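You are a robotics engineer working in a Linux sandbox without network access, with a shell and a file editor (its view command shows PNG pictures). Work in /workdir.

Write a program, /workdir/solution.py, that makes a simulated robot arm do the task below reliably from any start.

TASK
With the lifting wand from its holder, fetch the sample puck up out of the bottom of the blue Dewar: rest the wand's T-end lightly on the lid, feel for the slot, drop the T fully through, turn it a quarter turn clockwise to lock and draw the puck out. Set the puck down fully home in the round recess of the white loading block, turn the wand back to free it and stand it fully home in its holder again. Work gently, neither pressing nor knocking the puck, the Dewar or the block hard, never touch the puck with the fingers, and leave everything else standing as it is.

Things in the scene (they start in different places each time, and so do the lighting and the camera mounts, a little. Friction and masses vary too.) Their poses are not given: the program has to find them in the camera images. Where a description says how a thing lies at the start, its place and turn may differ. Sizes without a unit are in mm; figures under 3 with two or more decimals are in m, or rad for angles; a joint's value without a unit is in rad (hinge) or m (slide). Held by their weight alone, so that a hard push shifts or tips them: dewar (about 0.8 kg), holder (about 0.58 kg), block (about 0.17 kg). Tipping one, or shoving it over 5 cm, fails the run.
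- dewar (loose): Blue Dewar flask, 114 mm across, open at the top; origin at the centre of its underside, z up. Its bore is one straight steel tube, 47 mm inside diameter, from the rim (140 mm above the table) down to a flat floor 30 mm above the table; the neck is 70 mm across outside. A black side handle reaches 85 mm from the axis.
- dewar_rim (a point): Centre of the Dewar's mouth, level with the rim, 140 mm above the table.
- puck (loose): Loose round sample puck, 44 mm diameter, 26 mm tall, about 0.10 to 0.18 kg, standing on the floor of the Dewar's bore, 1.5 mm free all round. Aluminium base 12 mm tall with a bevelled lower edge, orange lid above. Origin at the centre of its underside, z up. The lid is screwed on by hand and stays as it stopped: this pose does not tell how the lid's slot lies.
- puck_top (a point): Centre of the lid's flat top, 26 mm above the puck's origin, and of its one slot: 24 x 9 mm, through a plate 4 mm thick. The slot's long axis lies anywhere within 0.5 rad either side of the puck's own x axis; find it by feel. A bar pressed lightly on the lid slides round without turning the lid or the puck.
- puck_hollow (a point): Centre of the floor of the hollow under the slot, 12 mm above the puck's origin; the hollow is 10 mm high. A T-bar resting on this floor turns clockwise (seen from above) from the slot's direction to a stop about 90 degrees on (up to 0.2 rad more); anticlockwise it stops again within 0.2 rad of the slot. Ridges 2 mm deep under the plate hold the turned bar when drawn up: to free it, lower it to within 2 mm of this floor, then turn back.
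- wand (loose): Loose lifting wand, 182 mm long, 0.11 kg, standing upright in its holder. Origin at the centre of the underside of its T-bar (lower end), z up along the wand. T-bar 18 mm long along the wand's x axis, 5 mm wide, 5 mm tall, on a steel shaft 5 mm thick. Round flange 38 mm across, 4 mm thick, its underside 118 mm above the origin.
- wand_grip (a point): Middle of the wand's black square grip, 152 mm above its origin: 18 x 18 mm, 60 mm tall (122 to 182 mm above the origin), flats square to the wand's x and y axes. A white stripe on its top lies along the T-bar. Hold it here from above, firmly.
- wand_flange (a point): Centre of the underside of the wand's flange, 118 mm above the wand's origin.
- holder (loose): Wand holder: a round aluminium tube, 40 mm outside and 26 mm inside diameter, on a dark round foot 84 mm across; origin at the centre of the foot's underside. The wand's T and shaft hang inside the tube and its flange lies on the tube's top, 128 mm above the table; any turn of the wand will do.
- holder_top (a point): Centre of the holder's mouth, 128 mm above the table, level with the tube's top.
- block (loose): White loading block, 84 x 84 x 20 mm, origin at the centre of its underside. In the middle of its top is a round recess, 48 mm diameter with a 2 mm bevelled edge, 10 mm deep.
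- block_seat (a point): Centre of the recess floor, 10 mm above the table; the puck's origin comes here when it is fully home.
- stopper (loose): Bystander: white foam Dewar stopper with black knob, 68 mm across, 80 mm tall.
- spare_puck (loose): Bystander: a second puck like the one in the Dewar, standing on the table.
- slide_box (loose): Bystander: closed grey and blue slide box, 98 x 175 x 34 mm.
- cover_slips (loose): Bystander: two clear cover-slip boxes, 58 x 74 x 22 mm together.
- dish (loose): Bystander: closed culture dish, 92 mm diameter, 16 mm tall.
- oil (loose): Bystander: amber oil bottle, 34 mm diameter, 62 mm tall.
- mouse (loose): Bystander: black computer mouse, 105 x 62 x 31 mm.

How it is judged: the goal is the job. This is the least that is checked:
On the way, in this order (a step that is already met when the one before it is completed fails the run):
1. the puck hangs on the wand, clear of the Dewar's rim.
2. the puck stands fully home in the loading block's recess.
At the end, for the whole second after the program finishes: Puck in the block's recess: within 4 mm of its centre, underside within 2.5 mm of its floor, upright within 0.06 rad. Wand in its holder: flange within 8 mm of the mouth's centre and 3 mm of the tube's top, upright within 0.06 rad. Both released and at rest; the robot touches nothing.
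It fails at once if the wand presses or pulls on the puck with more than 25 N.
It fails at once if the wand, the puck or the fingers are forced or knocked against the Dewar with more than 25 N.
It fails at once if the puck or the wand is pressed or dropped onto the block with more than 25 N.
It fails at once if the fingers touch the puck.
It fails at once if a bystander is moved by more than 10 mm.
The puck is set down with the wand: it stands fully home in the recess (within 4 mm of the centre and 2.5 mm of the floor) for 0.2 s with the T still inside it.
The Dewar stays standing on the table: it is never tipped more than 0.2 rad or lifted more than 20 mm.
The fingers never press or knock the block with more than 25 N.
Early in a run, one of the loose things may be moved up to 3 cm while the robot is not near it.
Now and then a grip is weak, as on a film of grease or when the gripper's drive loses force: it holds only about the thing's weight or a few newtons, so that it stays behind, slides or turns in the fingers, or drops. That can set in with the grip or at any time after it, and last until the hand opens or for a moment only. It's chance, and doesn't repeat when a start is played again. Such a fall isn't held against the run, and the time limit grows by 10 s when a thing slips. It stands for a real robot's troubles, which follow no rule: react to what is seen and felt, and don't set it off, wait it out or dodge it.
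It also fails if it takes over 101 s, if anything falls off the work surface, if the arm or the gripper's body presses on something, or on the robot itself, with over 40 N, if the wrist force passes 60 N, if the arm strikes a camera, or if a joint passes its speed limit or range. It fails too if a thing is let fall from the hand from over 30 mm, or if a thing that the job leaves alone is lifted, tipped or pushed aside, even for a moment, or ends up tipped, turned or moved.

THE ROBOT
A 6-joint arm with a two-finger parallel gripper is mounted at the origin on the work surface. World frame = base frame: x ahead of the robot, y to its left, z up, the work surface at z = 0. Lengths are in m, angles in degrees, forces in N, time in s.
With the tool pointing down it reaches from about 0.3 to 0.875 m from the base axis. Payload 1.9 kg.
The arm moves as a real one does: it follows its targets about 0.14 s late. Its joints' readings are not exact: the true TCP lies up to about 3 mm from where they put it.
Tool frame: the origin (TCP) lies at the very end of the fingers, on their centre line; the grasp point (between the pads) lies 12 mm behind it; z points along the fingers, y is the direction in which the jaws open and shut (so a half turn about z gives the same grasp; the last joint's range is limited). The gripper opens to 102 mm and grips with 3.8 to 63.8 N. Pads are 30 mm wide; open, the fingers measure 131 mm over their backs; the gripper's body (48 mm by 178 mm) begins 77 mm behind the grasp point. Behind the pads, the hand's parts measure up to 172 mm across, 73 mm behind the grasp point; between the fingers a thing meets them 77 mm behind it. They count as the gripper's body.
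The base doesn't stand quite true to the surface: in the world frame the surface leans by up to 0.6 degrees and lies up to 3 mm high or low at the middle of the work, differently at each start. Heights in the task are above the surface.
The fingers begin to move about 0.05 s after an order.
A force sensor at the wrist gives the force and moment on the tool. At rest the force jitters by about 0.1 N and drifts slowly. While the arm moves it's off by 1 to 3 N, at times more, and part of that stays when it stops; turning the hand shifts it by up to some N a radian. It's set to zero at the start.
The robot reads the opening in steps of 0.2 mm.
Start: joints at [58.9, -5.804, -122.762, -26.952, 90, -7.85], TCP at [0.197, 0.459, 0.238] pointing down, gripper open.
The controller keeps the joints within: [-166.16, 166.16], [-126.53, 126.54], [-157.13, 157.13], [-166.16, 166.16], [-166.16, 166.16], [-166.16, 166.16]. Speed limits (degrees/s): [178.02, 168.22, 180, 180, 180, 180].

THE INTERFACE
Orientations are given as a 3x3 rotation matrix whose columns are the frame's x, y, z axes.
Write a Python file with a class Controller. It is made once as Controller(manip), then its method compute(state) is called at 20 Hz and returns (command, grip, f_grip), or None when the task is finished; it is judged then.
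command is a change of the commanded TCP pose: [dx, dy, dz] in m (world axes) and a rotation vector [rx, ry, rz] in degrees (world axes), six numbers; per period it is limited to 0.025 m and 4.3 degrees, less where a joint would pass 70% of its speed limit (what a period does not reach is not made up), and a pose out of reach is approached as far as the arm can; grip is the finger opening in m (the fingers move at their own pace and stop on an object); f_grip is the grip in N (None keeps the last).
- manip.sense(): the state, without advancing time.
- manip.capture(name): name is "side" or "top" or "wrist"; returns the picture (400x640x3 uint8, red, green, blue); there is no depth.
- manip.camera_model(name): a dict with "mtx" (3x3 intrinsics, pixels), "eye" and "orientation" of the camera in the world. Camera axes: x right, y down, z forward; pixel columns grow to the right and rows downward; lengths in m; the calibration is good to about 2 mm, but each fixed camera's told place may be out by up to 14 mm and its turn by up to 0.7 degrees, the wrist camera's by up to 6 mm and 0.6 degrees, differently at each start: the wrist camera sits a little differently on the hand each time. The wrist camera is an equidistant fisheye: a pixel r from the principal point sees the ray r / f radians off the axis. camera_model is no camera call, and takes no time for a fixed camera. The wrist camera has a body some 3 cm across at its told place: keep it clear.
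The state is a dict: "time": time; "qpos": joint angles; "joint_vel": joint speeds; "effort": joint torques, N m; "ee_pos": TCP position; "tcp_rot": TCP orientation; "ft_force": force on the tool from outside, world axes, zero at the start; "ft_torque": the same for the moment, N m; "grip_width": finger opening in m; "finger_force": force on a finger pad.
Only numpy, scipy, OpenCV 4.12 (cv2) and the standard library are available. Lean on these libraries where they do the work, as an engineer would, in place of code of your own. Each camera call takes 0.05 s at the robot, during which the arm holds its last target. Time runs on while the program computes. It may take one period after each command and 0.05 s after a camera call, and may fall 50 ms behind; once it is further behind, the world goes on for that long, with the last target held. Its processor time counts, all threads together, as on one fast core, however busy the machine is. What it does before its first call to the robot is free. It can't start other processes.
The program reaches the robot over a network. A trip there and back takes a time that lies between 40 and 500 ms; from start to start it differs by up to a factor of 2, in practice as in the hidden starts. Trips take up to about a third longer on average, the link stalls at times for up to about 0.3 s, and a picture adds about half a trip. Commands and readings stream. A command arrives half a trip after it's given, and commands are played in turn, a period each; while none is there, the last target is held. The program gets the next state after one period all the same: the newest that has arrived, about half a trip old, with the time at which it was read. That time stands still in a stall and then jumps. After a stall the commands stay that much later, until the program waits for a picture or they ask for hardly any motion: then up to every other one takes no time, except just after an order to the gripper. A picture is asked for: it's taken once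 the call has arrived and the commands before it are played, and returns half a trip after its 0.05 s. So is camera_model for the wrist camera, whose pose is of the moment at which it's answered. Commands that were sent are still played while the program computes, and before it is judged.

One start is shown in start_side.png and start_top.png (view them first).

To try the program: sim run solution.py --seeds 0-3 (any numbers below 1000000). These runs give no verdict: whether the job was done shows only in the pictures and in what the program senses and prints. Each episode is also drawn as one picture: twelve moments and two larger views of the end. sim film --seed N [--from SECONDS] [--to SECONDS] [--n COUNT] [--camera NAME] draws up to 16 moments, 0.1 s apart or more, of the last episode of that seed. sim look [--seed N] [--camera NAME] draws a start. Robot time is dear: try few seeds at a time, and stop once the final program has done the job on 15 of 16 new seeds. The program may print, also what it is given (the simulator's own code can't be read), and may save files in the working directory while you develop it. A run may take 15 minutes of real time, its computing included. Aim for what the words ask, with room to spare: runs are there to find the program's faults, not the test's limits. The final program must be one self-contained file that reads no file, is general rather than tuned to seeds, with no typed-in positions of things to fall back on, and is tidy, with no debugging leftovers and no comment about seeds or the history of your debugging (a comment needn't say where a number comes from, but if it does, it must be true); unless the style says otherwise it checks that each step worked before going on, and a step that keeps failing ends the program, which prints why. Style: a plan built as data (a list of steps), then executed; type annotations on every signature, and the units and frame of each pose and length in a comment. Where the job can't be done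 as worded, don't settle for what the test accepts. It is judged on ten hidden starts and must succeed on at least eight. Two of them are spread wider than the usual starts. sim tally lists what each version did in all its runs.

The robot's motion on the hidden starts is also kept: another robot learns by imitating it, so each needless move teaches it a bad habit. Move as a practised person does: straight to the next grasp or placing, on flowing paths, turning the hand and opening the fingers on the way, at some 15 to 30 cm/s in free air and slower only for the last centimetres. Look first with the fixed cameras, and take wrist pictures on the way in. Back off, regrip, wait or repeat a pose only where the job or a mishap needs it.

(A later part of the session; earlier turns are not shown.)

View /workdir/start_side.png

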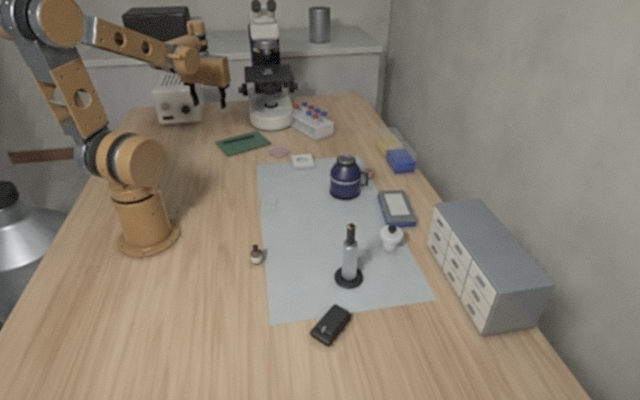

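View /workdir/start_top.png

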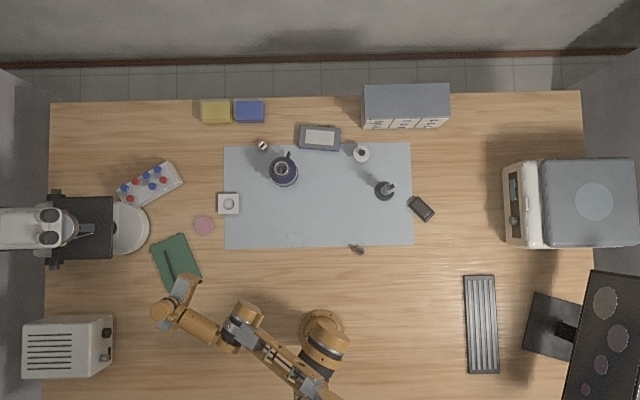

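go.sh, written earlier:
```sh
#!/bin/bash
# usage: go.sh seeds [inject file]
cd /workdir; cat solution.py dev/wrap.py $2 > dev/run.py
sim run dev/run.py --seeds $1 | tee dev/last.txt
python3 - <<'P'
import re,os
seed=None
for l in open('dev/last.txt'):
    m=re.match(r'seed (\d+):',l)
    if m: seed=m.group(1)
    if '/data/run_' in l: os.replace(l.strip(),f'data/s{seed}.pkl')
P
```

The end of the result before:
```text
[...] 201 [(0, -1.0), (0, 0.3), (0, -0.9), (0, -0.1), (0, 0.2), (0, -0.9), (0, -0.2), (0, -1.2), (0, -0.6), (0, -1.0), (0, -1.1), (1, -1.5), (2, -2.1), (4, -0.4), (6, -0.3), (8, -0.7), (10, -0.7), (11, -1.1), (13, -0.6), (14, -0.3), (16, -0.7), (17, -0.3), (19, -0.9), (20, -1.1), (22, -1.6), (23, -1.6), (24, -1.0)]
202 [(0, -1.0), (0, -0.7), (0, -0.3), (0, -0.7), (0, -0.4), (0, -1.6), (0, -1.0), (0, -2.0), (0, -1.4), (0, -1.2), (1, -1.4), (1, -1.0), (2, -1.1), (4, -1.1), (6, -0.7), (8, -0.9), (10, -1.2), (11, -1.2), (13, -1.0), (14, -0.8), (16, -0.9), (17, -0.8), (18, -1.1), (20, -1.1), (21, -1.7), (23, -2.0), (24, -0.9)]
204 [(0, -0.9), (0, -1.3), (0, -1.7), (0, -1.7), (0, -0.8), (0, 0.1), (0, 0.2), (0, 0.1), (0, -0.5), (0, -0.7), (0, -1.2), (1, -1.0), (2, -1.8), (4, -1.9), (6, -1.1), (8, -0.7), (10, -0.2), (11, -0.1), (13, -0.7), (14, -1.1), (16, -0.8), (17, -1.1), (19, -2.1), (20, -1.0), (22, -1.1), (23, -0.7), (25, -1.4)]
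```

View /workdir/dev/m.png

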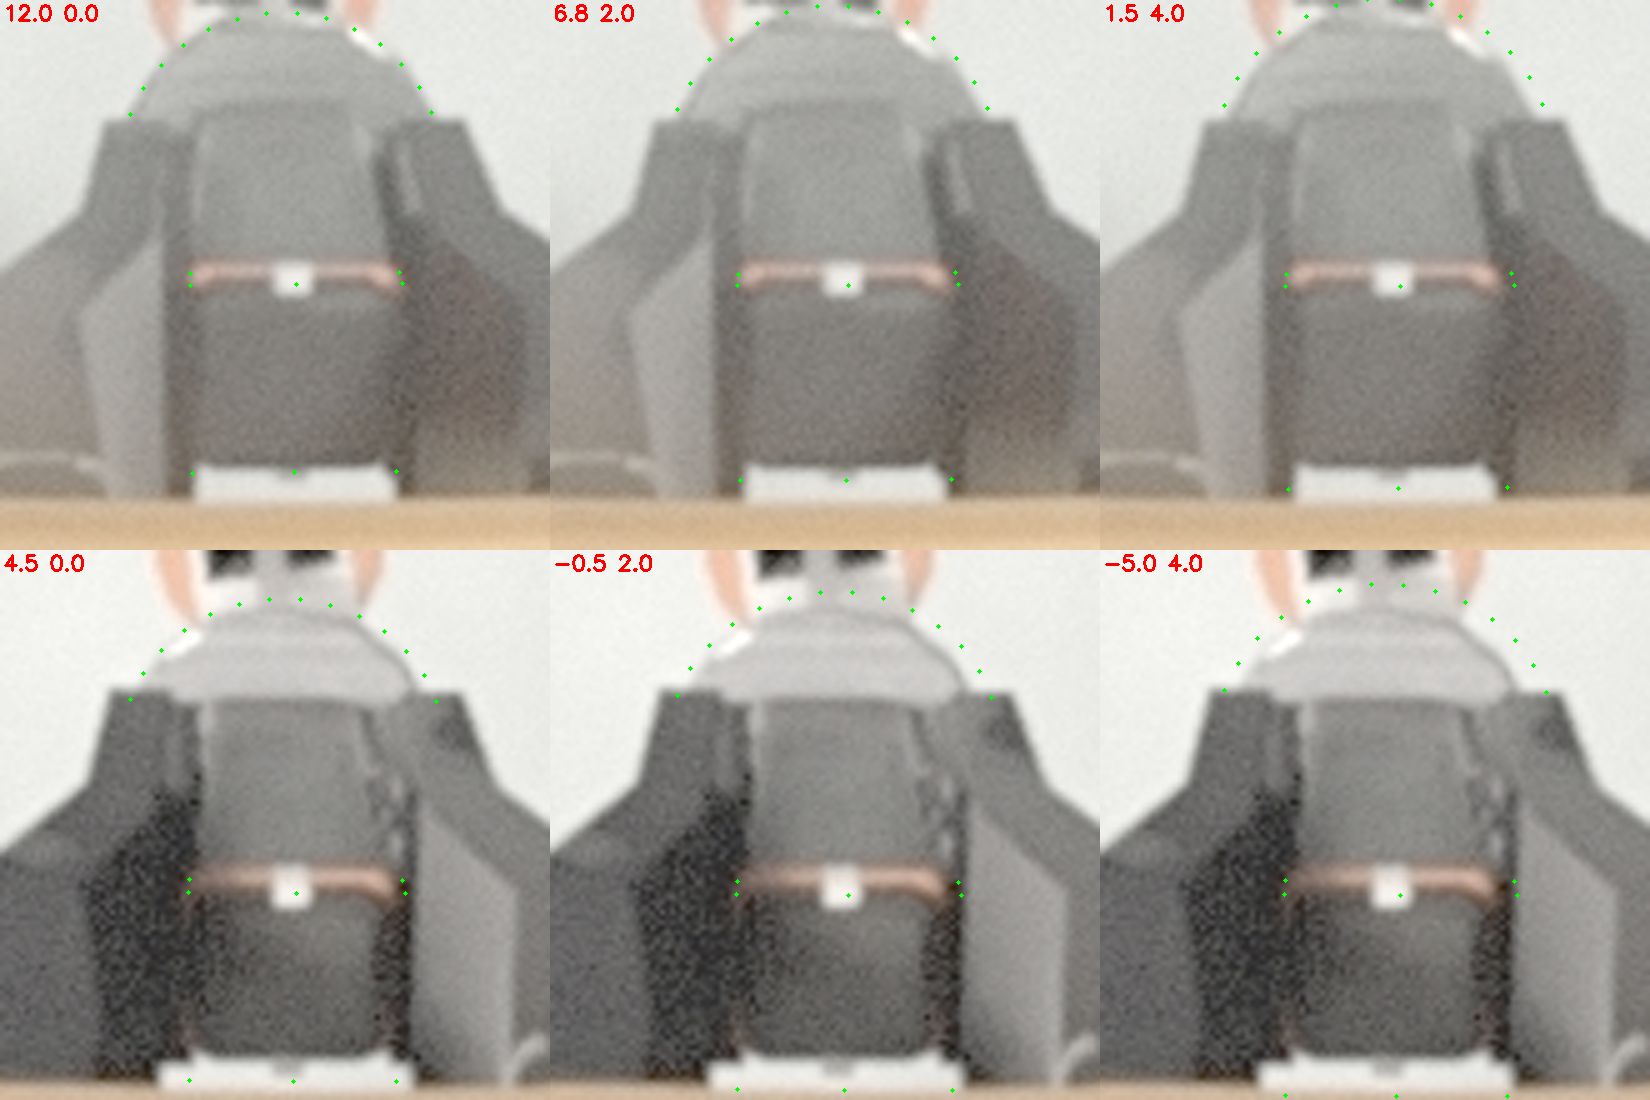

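```bash
cd /workdir && cat > dev/u7.py <<'E'
from t5 import *
def stripe(view,holds):
    l,m,r=view.sample(holds.point(GRIP_SIDE/2,np.array([-.004,0,.004]),BAND_AT+.001)).T
    return m-np.maximum(l,r)
for s in '1 2 3 4 5 6 7 8 9 10 201 202 204 205 213 221'.split():
    d=load(s); L=d['log']; i=[k for k,l in enumerate(L) if l[3]=='draw_free'][0]
    z=np.array([l[0]['ee_pos'][2] for l in L]); f=np.array([l[0]['ft_force'][2] for l in L])
    a=i+np.argmax(z[i:]>z[i]+.0007); b=i+np.argmax(z[i:]>z[i]+.007); c=i+np.argmax(z[i:]>z[i]+.018)
    o=[]
    for k,v,st in views(s):
        if st['grip_width']>0.022 or d['pics'][k][0]!='wrist': continue
        sl=np.arange(-0.020,0.036,0.00025)[:,None]; h=Hold(sl)
        t=band_fit(v,h)+0.04*np.tanh(np.maximum(stripe(v,h),0)/.2); j=t.argmax(); far=np.abs(sl[:,0]-sl[j,0])>.006
        o.append('%.1f(%d/%d %.1f)'%(sl[j,0]*1e3,t.max()*100,t[far].max()*100,stripe(v,h)[j]))
    print(s,'W %.2f %.2f'%(f[b:c+1].mean()-f[a-12:a].mean(),f[b:c+1].mean()-np.median(f[a-12:a])),' '.join(o))
E
python3 dev/u7.py
```

```text
1 W 0.08 0.15 2.3(16/0 0.6) 2.8(16/1 0.6) 2.5(17/0 0.6) 2.0(16/0 0.7) 2.0(16/1 0.6) 2.0(15/0 0.8)
2 W -0.37 -0.30 -0.2(17/1 0.7) 0.3(16/1 0.6) 0.3(16/2 0.5) 0.8(20/0 0.6) 0.8(20/0 0.6) 0.0(18/2 0.7)
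3 W -0.05 -0.32 6.8(9/0 0.7) 6.8(10/2 0.6) 5.8(9/1 0.7) 0.0(18/0 0.7) 2.8(18/1 0.7) 2.0(18/1 0.8) 2.0(17/0 0.8) 1.8(8/1 0.5)
4 W -0.58 -0.60 1.3(8/1 0.5) 1.8(8/0 0.4) 1.5(9/2 0.4) 1.8(15/0 0.6) 2.0(14/0 0.6) 1.3(8/0 0.5)
5 W -0.34 -0.34 5.3(11/0 0.9) 6.0(10/1 0.6) 6.0(11/0 0.6) 6.0(16/0 0.7) 6.0(15/0 0.7) 5.8(9/3 0.5)
6 W -0.26 -0.43 0.5(19/2 0.5) 0.8(20/0 0.6) 0.8(20/1 0.6) 0.3(19/0 0.6) 0.0(19/1 0.6) 0.8(20/0 0.6)
7 W 0.16 0.14 0.8(13/0 0.6) 0.8(10/0 0.5) 0.8(11/2 0.6) 1.8(19/0 0.6) 1.8(20/1 0.7) 0.8(12/1 0.6)
8 W 0.02 -0.05 0.5(17/2 0.6) 0.8(16/2 0.5) 0.8(15/2 0.5) 7.0(18/1 0.5) 6.8(18/2 0.5) -4.5(21/1 0.5) -5.5(15/1 0.4)
9 W -0.06 -0.06 2.5(12/1 0.6) 3.3(14/0 0.5) 3.0(12/1 0.5) 3.3(18/0 0.6) 3.3(18/0 0.6) 4.5(19/0 0.6) 4.3(14/0 0.4)
10 W 1.02 1.12 3.3(16/1 0.6) 3.8(19/1 0.7) 4.0(19/0 0.6) 3.3(19/0 0.7) 3.0(20/1 0.8) 2.0(20/0 0.6) 2.0(21/1 0.6)
201 W -0.01 0.24 4.5(17/1 0.7) 4.5(15/2 0.6) 3.8(14/1 0.8) 4.8(16/2 0.7) 4.5(16/1 0.7) 4.8(16/0 0.6) 4.8(16/1 0.7)
202 W 0.04 -0.00 0.5(16/2 0.6) 0.5(18/0 0.6) 0.8(16/2 0.6) 0.8(17/1 0.7) 1.0(22/1 0.6) 0.8(22/1 0.7) 0.5(17/2 0.4)
204 W -0.00 0.01 -0.7(12/2 0.6) -0.7(12/2 0.5) -0.5(12/1 0.6) -0.7(13/1 0.6) -1.0(12/1 0.7) -0.7(11/3 0.7) -1.5(11/0 0.7)
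205 W 0.03 0.07 0.5(19/1 0.6) 0.8(17/1 0.7) 0.8(17/2 0.4) 1.0(20/1 0.7) 0.8(18/1 0.5) 0.8(20/1 0.6) 0.5(18/1 0.6)
213 W -1.32 -1.26 1.0(15/0 0.4) 0.5(14/2 0.6) 1.0(15/1 0.3) 0.5(15/0 0.5) 1.0(20/0 0.6) 1.0(20/0 0.6) 0.8(17/1 0.6) 0.8(16/1 0.5) 0.8(16/0 0.5)
221 W -0.06 -0.14 12.3(7/1 0.4) 12.0(7/1 0.5) 12.0(6/1 0.4) 12.5(7/0 0.3) 12.0(12/3 0.6) 12.0(12/2 0.6) 12.3(7/2 0.4)
```

```bash
cd /workdir && python3 - <<'E'
import sys; sys.path.insert(0,'dev')
from ed import Ed
e=Ed()
e.between('def band_fit(','def flange_fit(','''def stripe_fit(view: View, holds: Hold) -> Array:
    """How much the white stripe's end stands out where each of a column of holds has it.

    The view is in the tool frame, here and below.
    """
    across = np.array([[-0.004, 0.0, 0.004]])
    left, middle, right = view.sample(holds.point(GRIP_SIDE / 2, across, BAND_AT + 0.001)).T
    return np.maximum(middle - np.maximum(left, right), 0.0)


def band_fit(view: View, holds: Hold) -> Array:
    """How well each of a column of holds agrees with the grip's orange band and the stripe across it."""
    red, green, _ = cv2.split(view.colour)
    across = 1e-3 * np.array([-6, -5, -4, -3, 3, 4, 5, 6])

    def redness(distance: float) -> Array:
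        heights = (BAND_AT - distance, BAND_AT + distance)
        points = np.hstack([holds.point(GRIP_SIDE / 2, across, height) for height in heights])
        return (view.sample(points, red) - view.sample(points, green)).mean(axis=1)

    return redness(0.0008) - redness(0.005) + 0.04 * np.tanh(stripe_fit(view, holds) / 0.2)


''')
e.rep('''has it.

    The view is in the tool frame, here and below.
    """''','''has it (tool frame)."""''')
e.rep("How much the white stripe's end stands out where each of a column of holds has it (tool frame).","How well each of a column of holds agrees with the white stripe's end in a tool-frame view.")
e.rep('''"""How well each of a column of holds agrees with the grip's orange band and the stripe across it."""''','''"""As `stripe_fit`, but mainly for the orange band round the grip, which is located more sharply."""''')
e.rep('fits.max() < 0.025','fits.max() < 0.035')
e.rep('if not stripe_ahead(view, self.hold):','if stripe_fit(view, self.hold)[0] < 0.14:')
e.rep('from collections import Counter','from collections import Counter, deque')
e.rep('''        self.mount = (np.zeros''','''        self.recent: deque[float] = deque(maxlen=12)  # the latest vertical force readings, N
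        self.mount = (np.zeros''')
e.rep('''        self.state = state
        try:''','''        self.state = state
        self.recent.append(float(state["ft_force"][2]))
        try:''')
e.between('        floor, free, raised =','    def sight_holder(','''        if self.unsure:
            yield from self.wait(0.4)
        floor, empty = self.tip()[2], np.mean(self.recent)

        def weight(readings: int) -> float:
            return float(empty - np.mean(list(self.recent)[-readings:]))

        while self.tip()[2] < floor + 0.018:
            self.pose[2] += 0.03 * PERIOD
            yield from self.tick()
            if self.tip()[2] < floor + 0.0007:
                empty = np.mean(self.recent)
        if self.unsure or weight(7) > 0.5:
            yield from self.wait(0.6)
            if weight(4) > 0.7:  # an end of the bar has caught: go back down and shift along the slot
                self.slot = self.slot._replace(place=self.pose[:3].copy())
                self.puck_offset = at_height(self.places["block"] - self.slot.place, 0.0)
                self.nudge, self.unsure = -self.nudge or -0.004, True
                raise Setback("the puck still hangs on the wand")

''')
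e.save()
E
awk 'length>104 {print NR": "$0}' solution.py; sed -i "s/^CASES=.*/CASES={(480,-280):('x',0,'catch'),(428,56):('x',0,None)}/; s/^    if k and s.nudge<-0.005: s.nudge=0.004/    if k and s.nudge<-0.005: s.nudge=-0.004/" dev/i3.py; dev/go.sh 213,221 dev/i3.py | grep -v drawn; python3 dev/txt.py 221 | head -12
```

```text
seed 213: ran (44.57 s, 0.53 s of it while the program computed)
  peaks (forces smoothed over 0.04 s; joint_speed as a share of its limit): {'wrist_N': 6.82, 'joint_speed': 0.44}
  printed:
    CASE ('x', 0, 'catch')
    29.6 s, draw the wand free: the puck still hangs on the wand
    Done at 42.9 s.
    /workdir/data/run_1799217680707655_-1575697.pkl
seed 221: ran (43.57 s, 0.54 s of it while the program computed)
  peaks (forces smoothed over 0.04 s; joint_speed as a share of its limit): {'wrist_N': 6.59, 'joint_speed': 0.46}
  printed:
    CASE ('x', 0, None)
    5.4 s: the grip has lost force
    12.4 s: the grip has lost force
    18.4 s: the wand has slipped in the fingers
    Done at 41.9 s.
    /workdir/data/run_1799217680709328_-1847444.pkl
2 run
== 221
0.0 survey () pose [197.  458.8  97.9  66.7   0. ]
     calibrate_mount (array([-3.7,  0.2,  0.4]), 0.89) (12ms)
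     survey_table {'dewar': array([428.,  56.]), 'block': array([ 564., -244.]), 'holder': array([404., 396.])} (247ms)
0.0 take_wand ('holder', 0.01) pose [197.  458.8  97.9  66.7   0. ]
     find_foot [410. 394.   6.] 0.0 s=0.96 (0ms)
     find_grip_top [409.7 394.4 192. ] 149.4 s=0.83 (52ms)
     find_hold 10.3 0.0 0.0 fit 0.05 (2ms)
5.3 carry ('holder', 'dewar') pose [409.7 394.4  -0.3 -30.6   0. ]
5.4 regrip () pose [409.7 394.4  -0.1 -30.6   0. ]
     find_lean 0.1 0.1 -0.3 fit 0.08 (0ms)
9.5 sight_dewar () pose [380.2  29.9 180.   25.   -0.1]
```

```bash
cd /workdir && python3 dev/txt.py 221 | sed -n '12,50p' | cut -c1-100; md5sum solution.py; sim run solution.py --seeds 300-303 | grep -v drawn;  sim run solution.py --seeds 304-307 | grep -v drawn; python3 dev/ends.py 300 301 302 303 304 305 306 307
```

View /workdir/dev/m.png

```text
9.5 sight_dewar () pose [380.2  29.9 180.   25.   -0.1]
     find_hold -0.2 0.1 -0.3 fit 0.10 (3ms)
     find_bar_end 0.000600000000000036 (0ms)
     find_hold 0.0 0.3 -0.3 fit 0.10 (0ms)
     find_rim [433.9  52.5 133.9] 0.0 s=0.95 (8ms)
     find_slot [433.6  53.   49.9] 158.6 s=0.78 (24ms)
9.9 rest_on_lid () pose [380.8  30.1 180.1  25.   -0.1]
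     creep -> True tip [433.8  53.2  46.3] load 2.8
     find_hold -0.2 0.3 -0.3 fit 0.09 (0ms)
     find_rim [434.6  52.5 130.1] 0.0 s=0.91 (4ms)
14.2 feel_for_slot () pose [433.6  53.   46.4   3.6  -0.3]
     creep -> True tip [434.8  53.3  44.9] load 1.6
     creep -> False tip [434.1  52.9  44.9] load -0.1
16.0 drop_through () pose [434.3  53.   43.2 -11.8  -0.3]
     creep -> True tip [434.7  52.8  30.7] load 1.5
     find_hold -2.5 0.3 -0.3 fit 0.09 (26ms)
     find_hold -2.5 0.3 -0.3 fit 0.09 (0ms)
18.4 lock () pose [434.3  53.   33.2 -21.4  -0.3]
20.3 carry ('dewar', 'block') pose [ 434.3   53.    33.8 -123.4   -0.3]
20.3 regrip () pose [ 434.3   53.    33.8 -123.4   -0.3]
     find_lean 0.9 0.1 -0.4 fit 0.13 (3ms)
24.1 sight_block () pose [ 582.6 -224.7  180.  -123.4   -0.1]
     find_slot [ 584.1 -225.1  190. ] -38.1 s=0.86 (27ms)
     find_hold 1.0 0.1 -0.4 fit 0.15 (0ms)
     find_slot [ 584.1 -225.1  190. ] -37.9 s=0.87 (12ms)
     find_hold 0.5 -0.2 -0.4 fit 0.14 (0ms)
     find_slot [ 584.1 -225.2  190.3] -38.0 s=0.86 (12ms)
     find_block [ 566.2 -238.9   13.4] 19.5 s=0.82 (44ms)
24.5 seat_puck () pose [ 582.9 -224.2  180.4 -123.4   -0.1]
     creep -> True tip [ 565.5 -238.2   15.9] load 7.2
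     find_hold 0.8 -0.2 -0.4 fit 0.14 (4ms)
     find_slot [ 565.7 -238.7   29.9] -38.9 s=0.89 (15ms)
28.5 unlock () pose [ 564.6 -237.7   15.3 -123.4    0.2]
30.1 draw_free () pose [ 565.7 -238.7   16.8  -38.9    0.2]
32.0 carry ('block', 'holder') pose [ 565.7 -238.7   42.3  -38.9    0.2]
35.7 sight_holder () pose [375.  422.2 180.  -38.9   0.2]
     find_hold 0.5 -0.2 -0.4 fit 0.08 (4ms)
     find_bar_end 0.0012000000000000376 (0ms)
     find_hold 1.3 0.3 -0.4 fit 0.08 (4ms)
8d209c51fec3d59dc9aba8e3ccbf3cf9  solution.py
seed 300: ran (48.16 s, 0.47 s of it while the program computed)
  peaks (forces smoothed over 0.04 s; joint_speed as a share of its limit): {'wrist_N': 6.82, 'joint_speed': 0.42}
  printed:
    26.8 s, draw the wand free: the puck still hangs on the wand
    31.9 s, draw the wand free: the puck still hangs on the wand
    Done at 46.6 s.
seed 301: ran (46.68 s, 0.33 s of it while the program computed)
  peaks (forces smoothed over 0.04 s; joint_speed as a share of its limit): {'wrist_N': 5.39, 'joint_speed': 0.59}
  printed:
    19.7 s, sight the block: no puck hangs on the wand
    27.4 s, rest on the lid: the wand found no rest at the right height (-10 mm)
    36.3 s, rest on the lid: the wand found no rest at the right height (-10 mm)
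    45.3 s, rest on the lid: the wand found no rest at the right height (-10 mm)
    Stopping: could not rest on the lid, because the wand found no rest at the right height (-10 mm).
seed 302: ran (39.01 s, 0.47 s of it while the program computed)
  peaks (forces smoothed over 0.04 s; joint_speed as a share of its limit): {'wrist_N': 8.22, 'joint_speed': 0.4}
  printed:
    Done at 37.5 s.
seed 303: ran (36.98 s, 0.46 s of it while the program computed)
  peaks (forces smoothed over 0.04 s; joint_speed as a share of its limit): {'wrist_N': 7.05, 'joint_speed': 0.44}
  printed:
    Done at 35.4 s.
4 run
seed 304: ran (37.78 s, 0.53 s of it while the program computed)
  peaks (forces smoothed over 0.04 s; joint_speed as a share of its limit): {'wrist_N': 7.07, 'joint_speed': 0.4}
  printed:
    Done at 36.2 s.
seed 305: ran (37.63 s, 0.5 s of it while the program computed)
  peaks (forces smoothed over 0.04 s; joint_speed as a share of its limit): {'wrist_N': 6.89, 'joint_speed': 0.4}
  printed:
    Done at 36.1 s.
seed 306: ran (38.68 s, 0.52 s of it while the program computed)
  peaks (forces smoothed over 0.04 s; joint_speed as a share of its limit): {'wrist_N': 5.44, 'joint_speed': 0.45}
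  printed:
    Done at 37.2 s.
seed 307: ran (39.41 s, 0.53 s of it while the program computed)
  peaks (forces smoothed over 0.04 s; joint_speed as a share of its limit): {'wrist_N': 6.46, 'joint_speed': 0.4}
  printed:
    8.0 s: the grip has lost force
    Done at 37.9 s.
4 run
```

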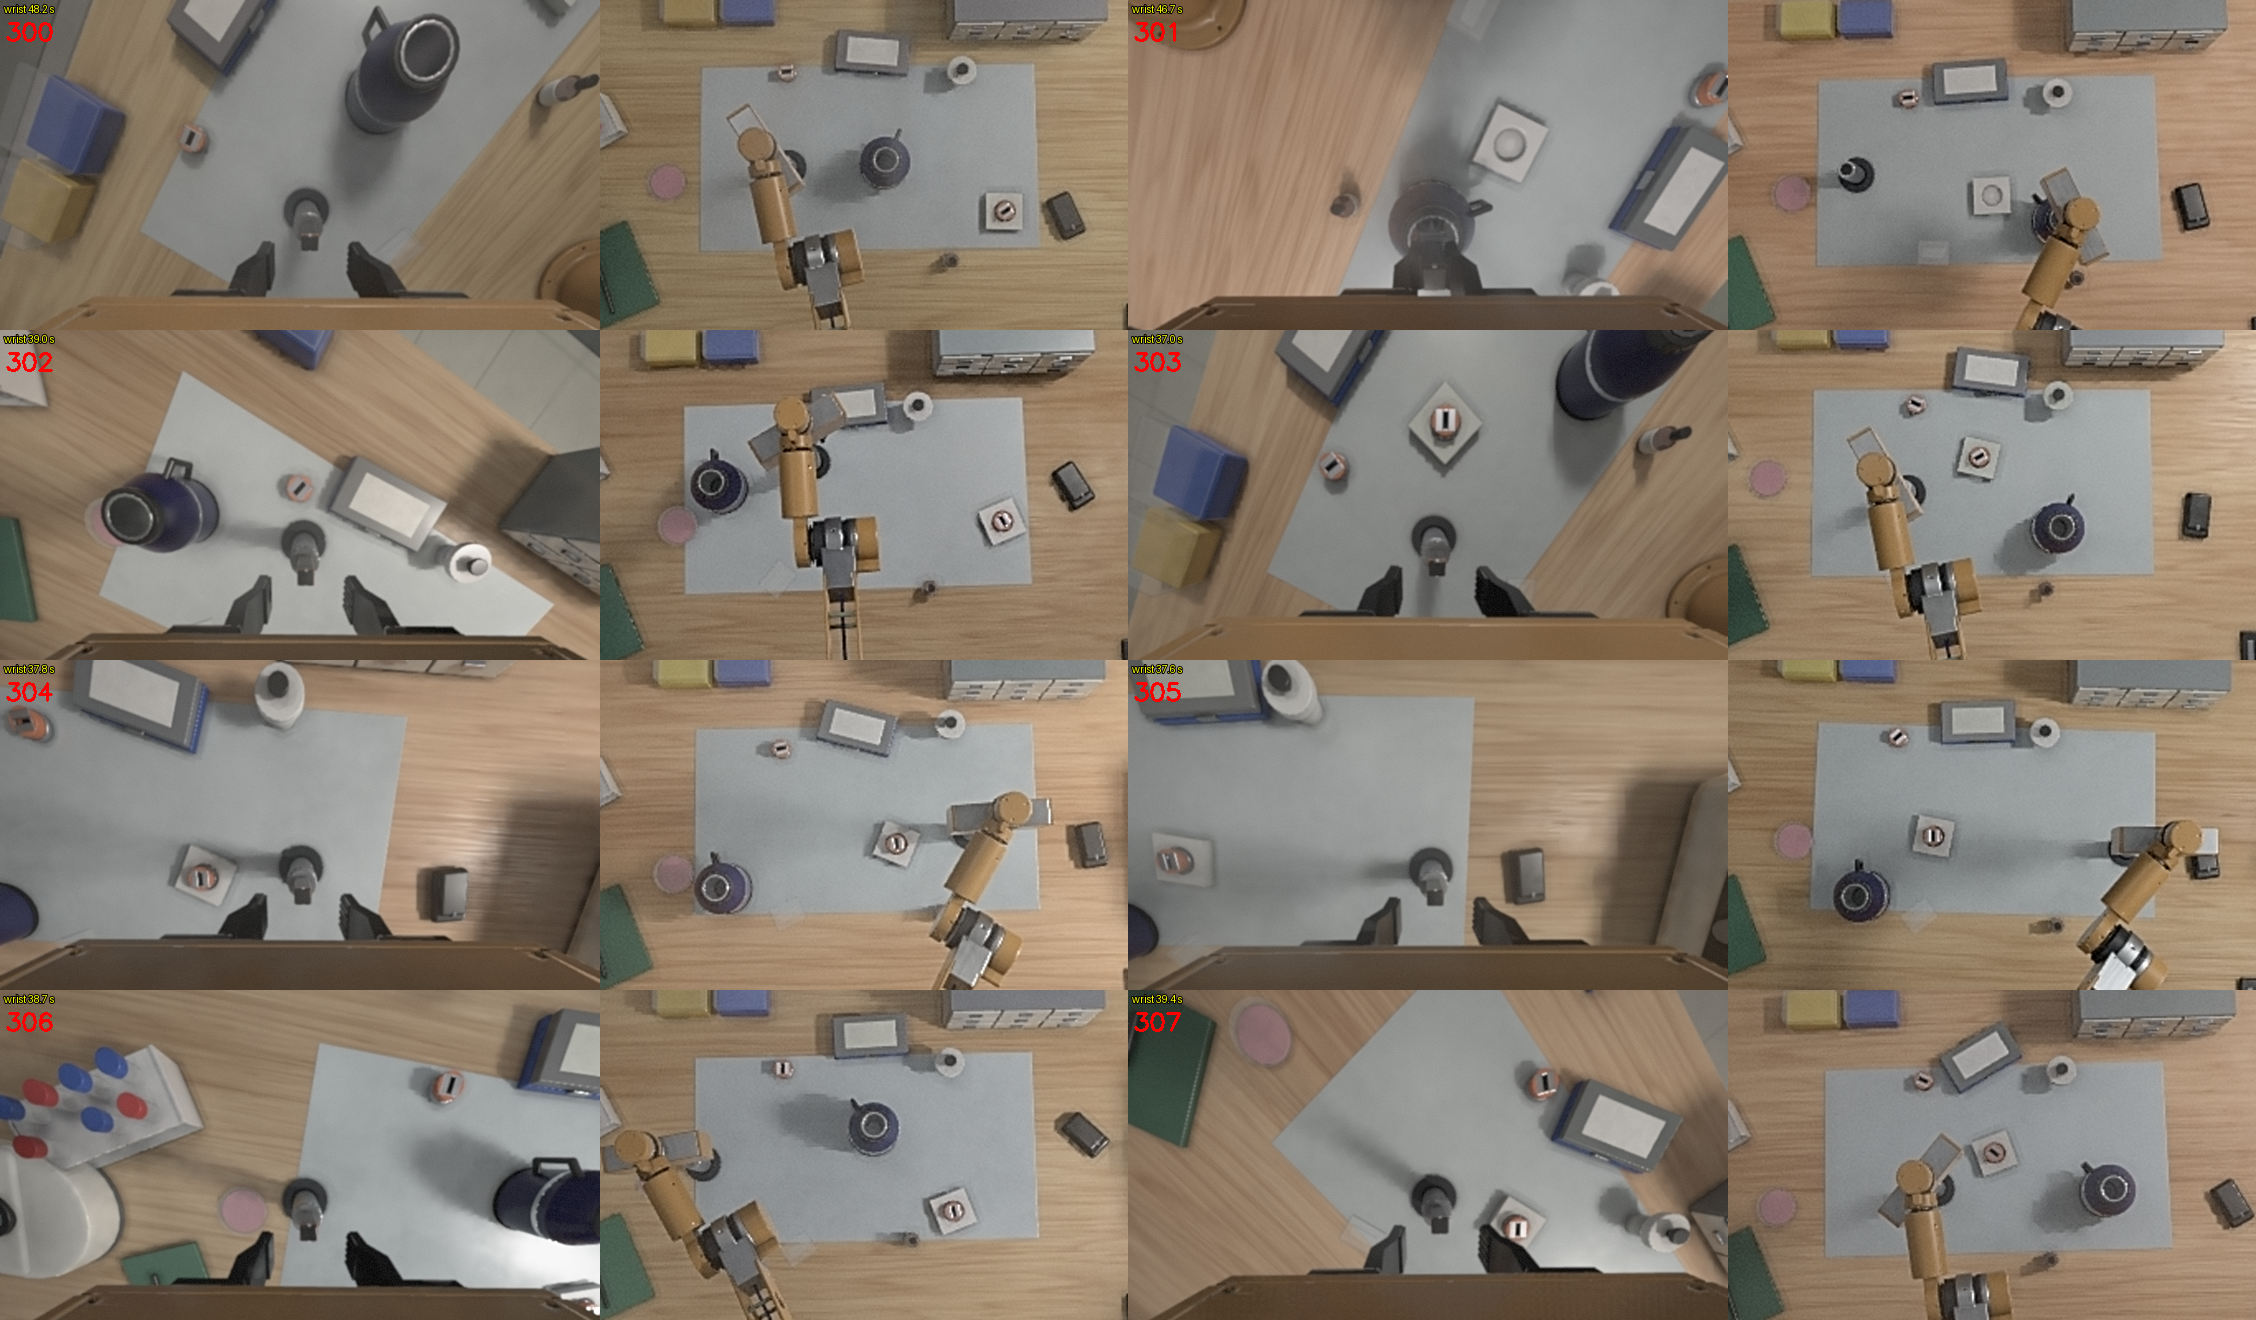

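```bash
cd /workdir && for t in 26.6 31.7; do sim film --seed 300 --from $t --to $t --n 1 --camera wrist >/dev/null; cp pics/$(ls -t pics | head -1) dev/g_$t.png; done; dev/go.sh 300,301 | grep -v drawn; python3 dev/txt.py 300 301 | cut -c1-100 | head -95; python3 dev/pics.py 301; python3 - <<'E'
import sys; sys.path.insert(0,'dev')
from ld import *
import numpy as np,cv2
for s in (300,):
    L=load(s)['log']; i=[k for k,l in enumerate(L) if l[3]=='draw_free']
    print(s,[(round((l[0]['ee_pos'][2]-L[i[0]][0]['ee_pos'][2])*1e3),round(float(l[0]['ft_force'][2]),1)) for l in L[i[0]-30:i[0]+40]])
m=cv2.imread('dev/m.png'); I=[cv2.resize(cv2.imread(f'dev/g_{t}.png')[150:310,220:380],(380,380),interpolation=cv2.INTER_CUBIC) for t in ('26.6','31.7')]
r=np.zeros((380,m.shape[1],3),np.uint8); r[:,:760]=np.hstack(I); cv2.imwrite('dev/m.png',np.vstack([m[:760],r]))
E
```

View /workdir/dev/m.png

```text
seed 300: ran (48.13 s, 0.53 s of it while the program computed)
  peaks (forces smoothed over 0.04 s; joint_speed as a share of its limit): {'wrist_N': 7.07, 'joint_speed': 0.42}
  printed:
    26.9 s, draw the wand free: the puck still hangs on the wand
    31.9 s, draw the wand free: the puck still hangs on the wand
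    Done at 46.5 s.
    /workdir/data/run_1799217823019322_-1574982.pkl
seed 301: ran (46.81 s, 0.32 s of it while the program computed)
  peaks (forces smoothed over 0.04 s; joint_speed as a share of its limit): {'wrist_N': 4.31, 'joint_speed': 0.6}
  printed:
    19.8 s, sight the block: no puck hangs on the wand
    27.5 s, rest on the lid: the wand found no rest at the right height (-10 mm)
    36.5 s, rest on the lid: the wand found no rest at the right height (-10 mm)
    45.5 s, rest on the lid: the wand found no rest at the right height (-10 mm)
    Stopping: could not rest on the lid, because the wand found no rest at the right height (-10 mm).
    /workdir/data/run_1799217823055931_-1849231.pkl
2 run
== 300
0.0 survey () pose [197.  458.7  97.7  66.7   0. ]
     calibrate_mount (array([ 1.9, -3.1,  0.9]), 0.93) (12ms)
     survey_table {'dewar': array([548., -40.]), 'block': array([ 440., -332.]), 'holder': array([54
0.0 take_wand ('holder', 0.01) pose [197.  458.7  97.7  66.7   0. ]
     find_foot [544. 190.   6.] 0.0 s=0.97 (0ms)
     find_grip_top [544.2 190.4 192. ] 20.6 s=0.89 (52ms)
     find_hold 2.3 0.0 0.0 fit 0.14 (3ms)
4.8 carry ('holder', 'dewar') pose [544.2 190.4   7.7  20.6   0. ]
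7.1 sight_dewar () pose [495.4 -59.7 180.   25.    0. ]
     find_hold 2.0 0.0 0.0 fit 0.14 (0ms)
     find_bar_end 0.000200000000000035 (4ms)
     find_hold 2.3 0.1 0.0 fit 0.14 (0ms)
     find_rim [548.8 -36.  139.2] 0.0 s=0.97 (8ms)
     find_slot [548.7 -35.7  55.2] 134.6 s=0.84 (24ms)
7.5 rest_on_lid () pose [495.6 -59.6 180.   25.    0. ]
     creep -> True tip [549.4 -36.   54.3] load 4.4
     find_hold 2.5 0.1 0.0 fit 0.18 (3ms)
     find_rim [549.9 -35.6 138.3] 0.0 s=0.96 (4ms)
11.2 feel_for_slot () pose [548.7 -35.7  53.8 -20.4  -0.1]
     creep -> False tip [550.  -35.2  52.6] load 0.0
12.7 drop_through () pose [549.8 -35.3  51.4 -45.6  -0.1]
     creep -> True tip [550.6 -35.6  40.6] load 4.3
     find_hold 2.5 0.1 0.0 fit 0.18 (4ms)
14.7 lock () pose [549.8 -35.3  40.  -45.4  -0.1]
16.6 carry ('dewar', 'block') pose [ 549.8  -35.3   41.1 -147.4   -0.1]
19.0 sight_block () pose [ 461.1 -313.7  180.  -147.4   -0.1]
     find_slot [ 462.2 -313.   189.9] -50.3 s=0.92 (34ms)
     find_hold 1.8 0.1 0.0 fit 0.12 (4ms)
     find_slot [ 462.3 -313.   189.9] -50.3 s=0.92 (12ms)
     find_slot [ 462.3 -313.   189.9] -50.3 s=0.92 (11ms)
     find_block [ 438.5 -313.6   18.5] 88.2 s=0.88 (44ms)
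19.4 seat_puck () pose [ 461.1 -313.7  180.  -147.4   -0.1]
     creep -> True tip [ 437.9 -314.5   19.8] load 4.8
     find_hold 2.3 0.1 0.0 fit 0.13 (0ms)
     find_slot [ 438.2 -313.3   33.8] -50.1 s=0.94 (16ms)
23.6 unlock () pose [ 436.9 -313.9   19.  -147.4   -0.1]
25.4 draw_free () pose [ 438.2 -313.3   20.3  -50.1   -0.1]
26.9 seat_puck () pose [ 438.2 -313.3   44.3  -50.1   -0.1]
     creep -> True tip [ 439.  -314.    19.8] load 4.6
     find_hold 2.5 0.1 0.0 fit 0.18 (0ms)
     find_slot [ 438.7 -313.6   33.8] -50.0 s=0.69 (23ms)
29.9 unlock () pose [ 438.2 -313.3   19.1  -50.1   -0.1]
30.1 draw_free () pose [ 435.6 -310.2   20.4  -50.1   -0.1]
31.9 seat_puck () pose [ 435.6 -310.2   45.9  -50.1   -0.1]
     creep -> True tip [ 436.6 -311.    19.8] load 4.6
     find_hold 2.5 0.1 0.0 fit 0.18 (2ms)
     find_slot [ 437.3 -313.1   33.8] -55.9 s=0.79 (16ms)
35.0 unlock () pose [ 435.6 -310.2   19.1  -50.1   -0.1]
35.2 draw_free () pose [ 438.2 -313.3   20.4  -50.1   -0.1]
37.1 carry ('block', 'holder') pose [ 438.2 -313.3   45.9  -50.1   -0.1]
40.2 sight_holder () pose [515.1 224.5 180.  -50.1  -0.1]
     find_hold 2.5 0.1 0.0 fit 0.18 (0ms)
     find_bar_end -0.0007999999999999676 (0ms)
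     find_hold 2.3 -0.2 0.0 fit 0.18 (0ms)
     find_foot [544. 192.   6.] 0.0 s=0.98 (4ms)
     find_mouth [544.4 191.  127. ] 0.0 s=0.96 (8ms)
40.6 enter_holder () pose [514.6 225.1 180.  -50.1  -0.1]
     creep -> False tip [544.2 191.3 123.7] load 0.1
42.1 stand_wand () pose [544.4 191.  119.6 -50.1   0.2]
     creep -> True tip [545.3 191.    8.9] load 5.3
44.9 let_go () pose [544.4 191.    8.3 -50.1   0.2]
     find_grip_top [544.9 191.1 190.9] 129.8 s=0.91 (69ms)
46.4 confirm_puck () pose [545.3 191.   90.  -50.1   0.2]
     find_block [ 433.1 -318.8   17.8] -2.6 s=1.00 (33ms)
== 301
0.0 survey () pose [197.  458.8  97.9  66.8   0. ]
     calibrate_mount (array([ 2.1, -0.8, -0.9]), 0.92) (15ms)
     survey_table {'dewar': array([ 444., -180.]), 'block': array([524., -20.]), 'holder': array([55
0.0 take_wand ('holder', 0.01) pose [197.  458.8  97.9  66.8   0. ]
     find_foot [558. 308.   6.] 0.0 s=0.96 (2ms)
     find_grip_top [558.8 307.  192. ] 156.5 s=0.72 (52ms)
     find_hold 5.5 0.0 0.0 fit 0.07 (4ms)
4.7 carry ('holder', 'dewar') pose [558.8 307.    4.5 -23.5   0. ]
8.1 sight_dewar () pose [ 393.  -188.5  180.    25.     0. ]
     find_hold 5.0 0.0 0.0 fit 0.05 (2ms)
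     find_bar_end -0.0013999999999999692 (0ms)
     find_hold 4.5 -0.5 0.0 fit 0.05 (4ms)
     find_rim [ 444.5 -157.6  137.5] 0.0 s=0.93 (4ms)
     find_slot [ 442.9 -156.6   53.5] 69.8 s=0.75 (24ms)
8.5 rest_on_lid () pose [ 391.7 -189.1  181.    25.     0. ]
     creep -> True tip [ 443.4 -156.9   52.6] load 3.5
     find_hold 5.0 -0.5 0.0 fit 0.07 (0ms)
     find_rim [ 444.9 -157.6  136.7] 0.0 s=0.93 (4ms)
12.2 feel_for_slot () pose [ 442.9 -156.6   52.4   94.8    0.5]
     creep -> False tip [ 443.7 -156.4   51.1] load 0.4
13.5 drop_through () pose [ 443.3 -156.6   49.7   78.     0.5]
     creep -> True tip [ 444.  -157.2   39.2] load 4.7
     find_hold 4.8 -0.5 0.0 fit 0.06 (0ms)
15.5 lock () pose [ 443.3 -156.6   38.7   69.8    0.5]
17.3 carry ('dewar', 'block') pose [ 443.3 -156.6   40.   -32.2    0.5]
19.4 sight_block () pose [504.4   9.3 180.  -32.2   0.5]
     find_slot [505.2   7.5 189.6] 68.2 s=0.75 (31ms)
19.8 carry ('holder', 'dewar') pose [504.4   9.3 180.  -32.2   0.5]
21.0 sight_dewar () pose [ 391.  -181.5  180.    25.     0.5]
300 [(0, 0.1), (0, -0.5), (0, -0.2), (0, 0.5), (0, 0.8), (0, -0.2), (0, -0.3), (0, -1.1), (0, -0.3), (0, -0.7), (0, -1.0), (0, 0.7), (0, -0.3), (0, 0.3), (0, 0.4), (0, 0.3), (0, -0.1), (0, -0.1), (0, 0.4), (0, 1.3), (0, 0.3), (0, -1.4), (0, -0.4), (0, 0.6), (0, -0.5), (0, -0.0), (0, 0.6), (0, 1.3), (0, 0.1), (0, 0.1), (0, 0.5), (0, 0.2), (0, -0.1), (0, -1.2), (0, -1.4), (1, -1.8), (2, -1.5), (4, -1.5), (6, -1.8), (8, -1.4), (10, -1.5), (11, -1.1), (13, -1.3), (14, -1.7), (16, -1.3), (17, -0.6), (18, -1.0), (20, -1.1), (21, -1.1), (23, -0.5), (24, -0.3), (25, -0.4), (26, -0.6), (25, -1.2), (25, -1.2), (25, -1.1), (25, -1.0), (25, -1.2), (25, -1.3), (25, -1.2), (25, -1.1), (25, -1.1), (25, -1.3), (25, -1.1), (25, -1.2), (25, -1.5), (24, -0.3), (23, -1.0), (20, -0.1), (17, -2.4)]
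```

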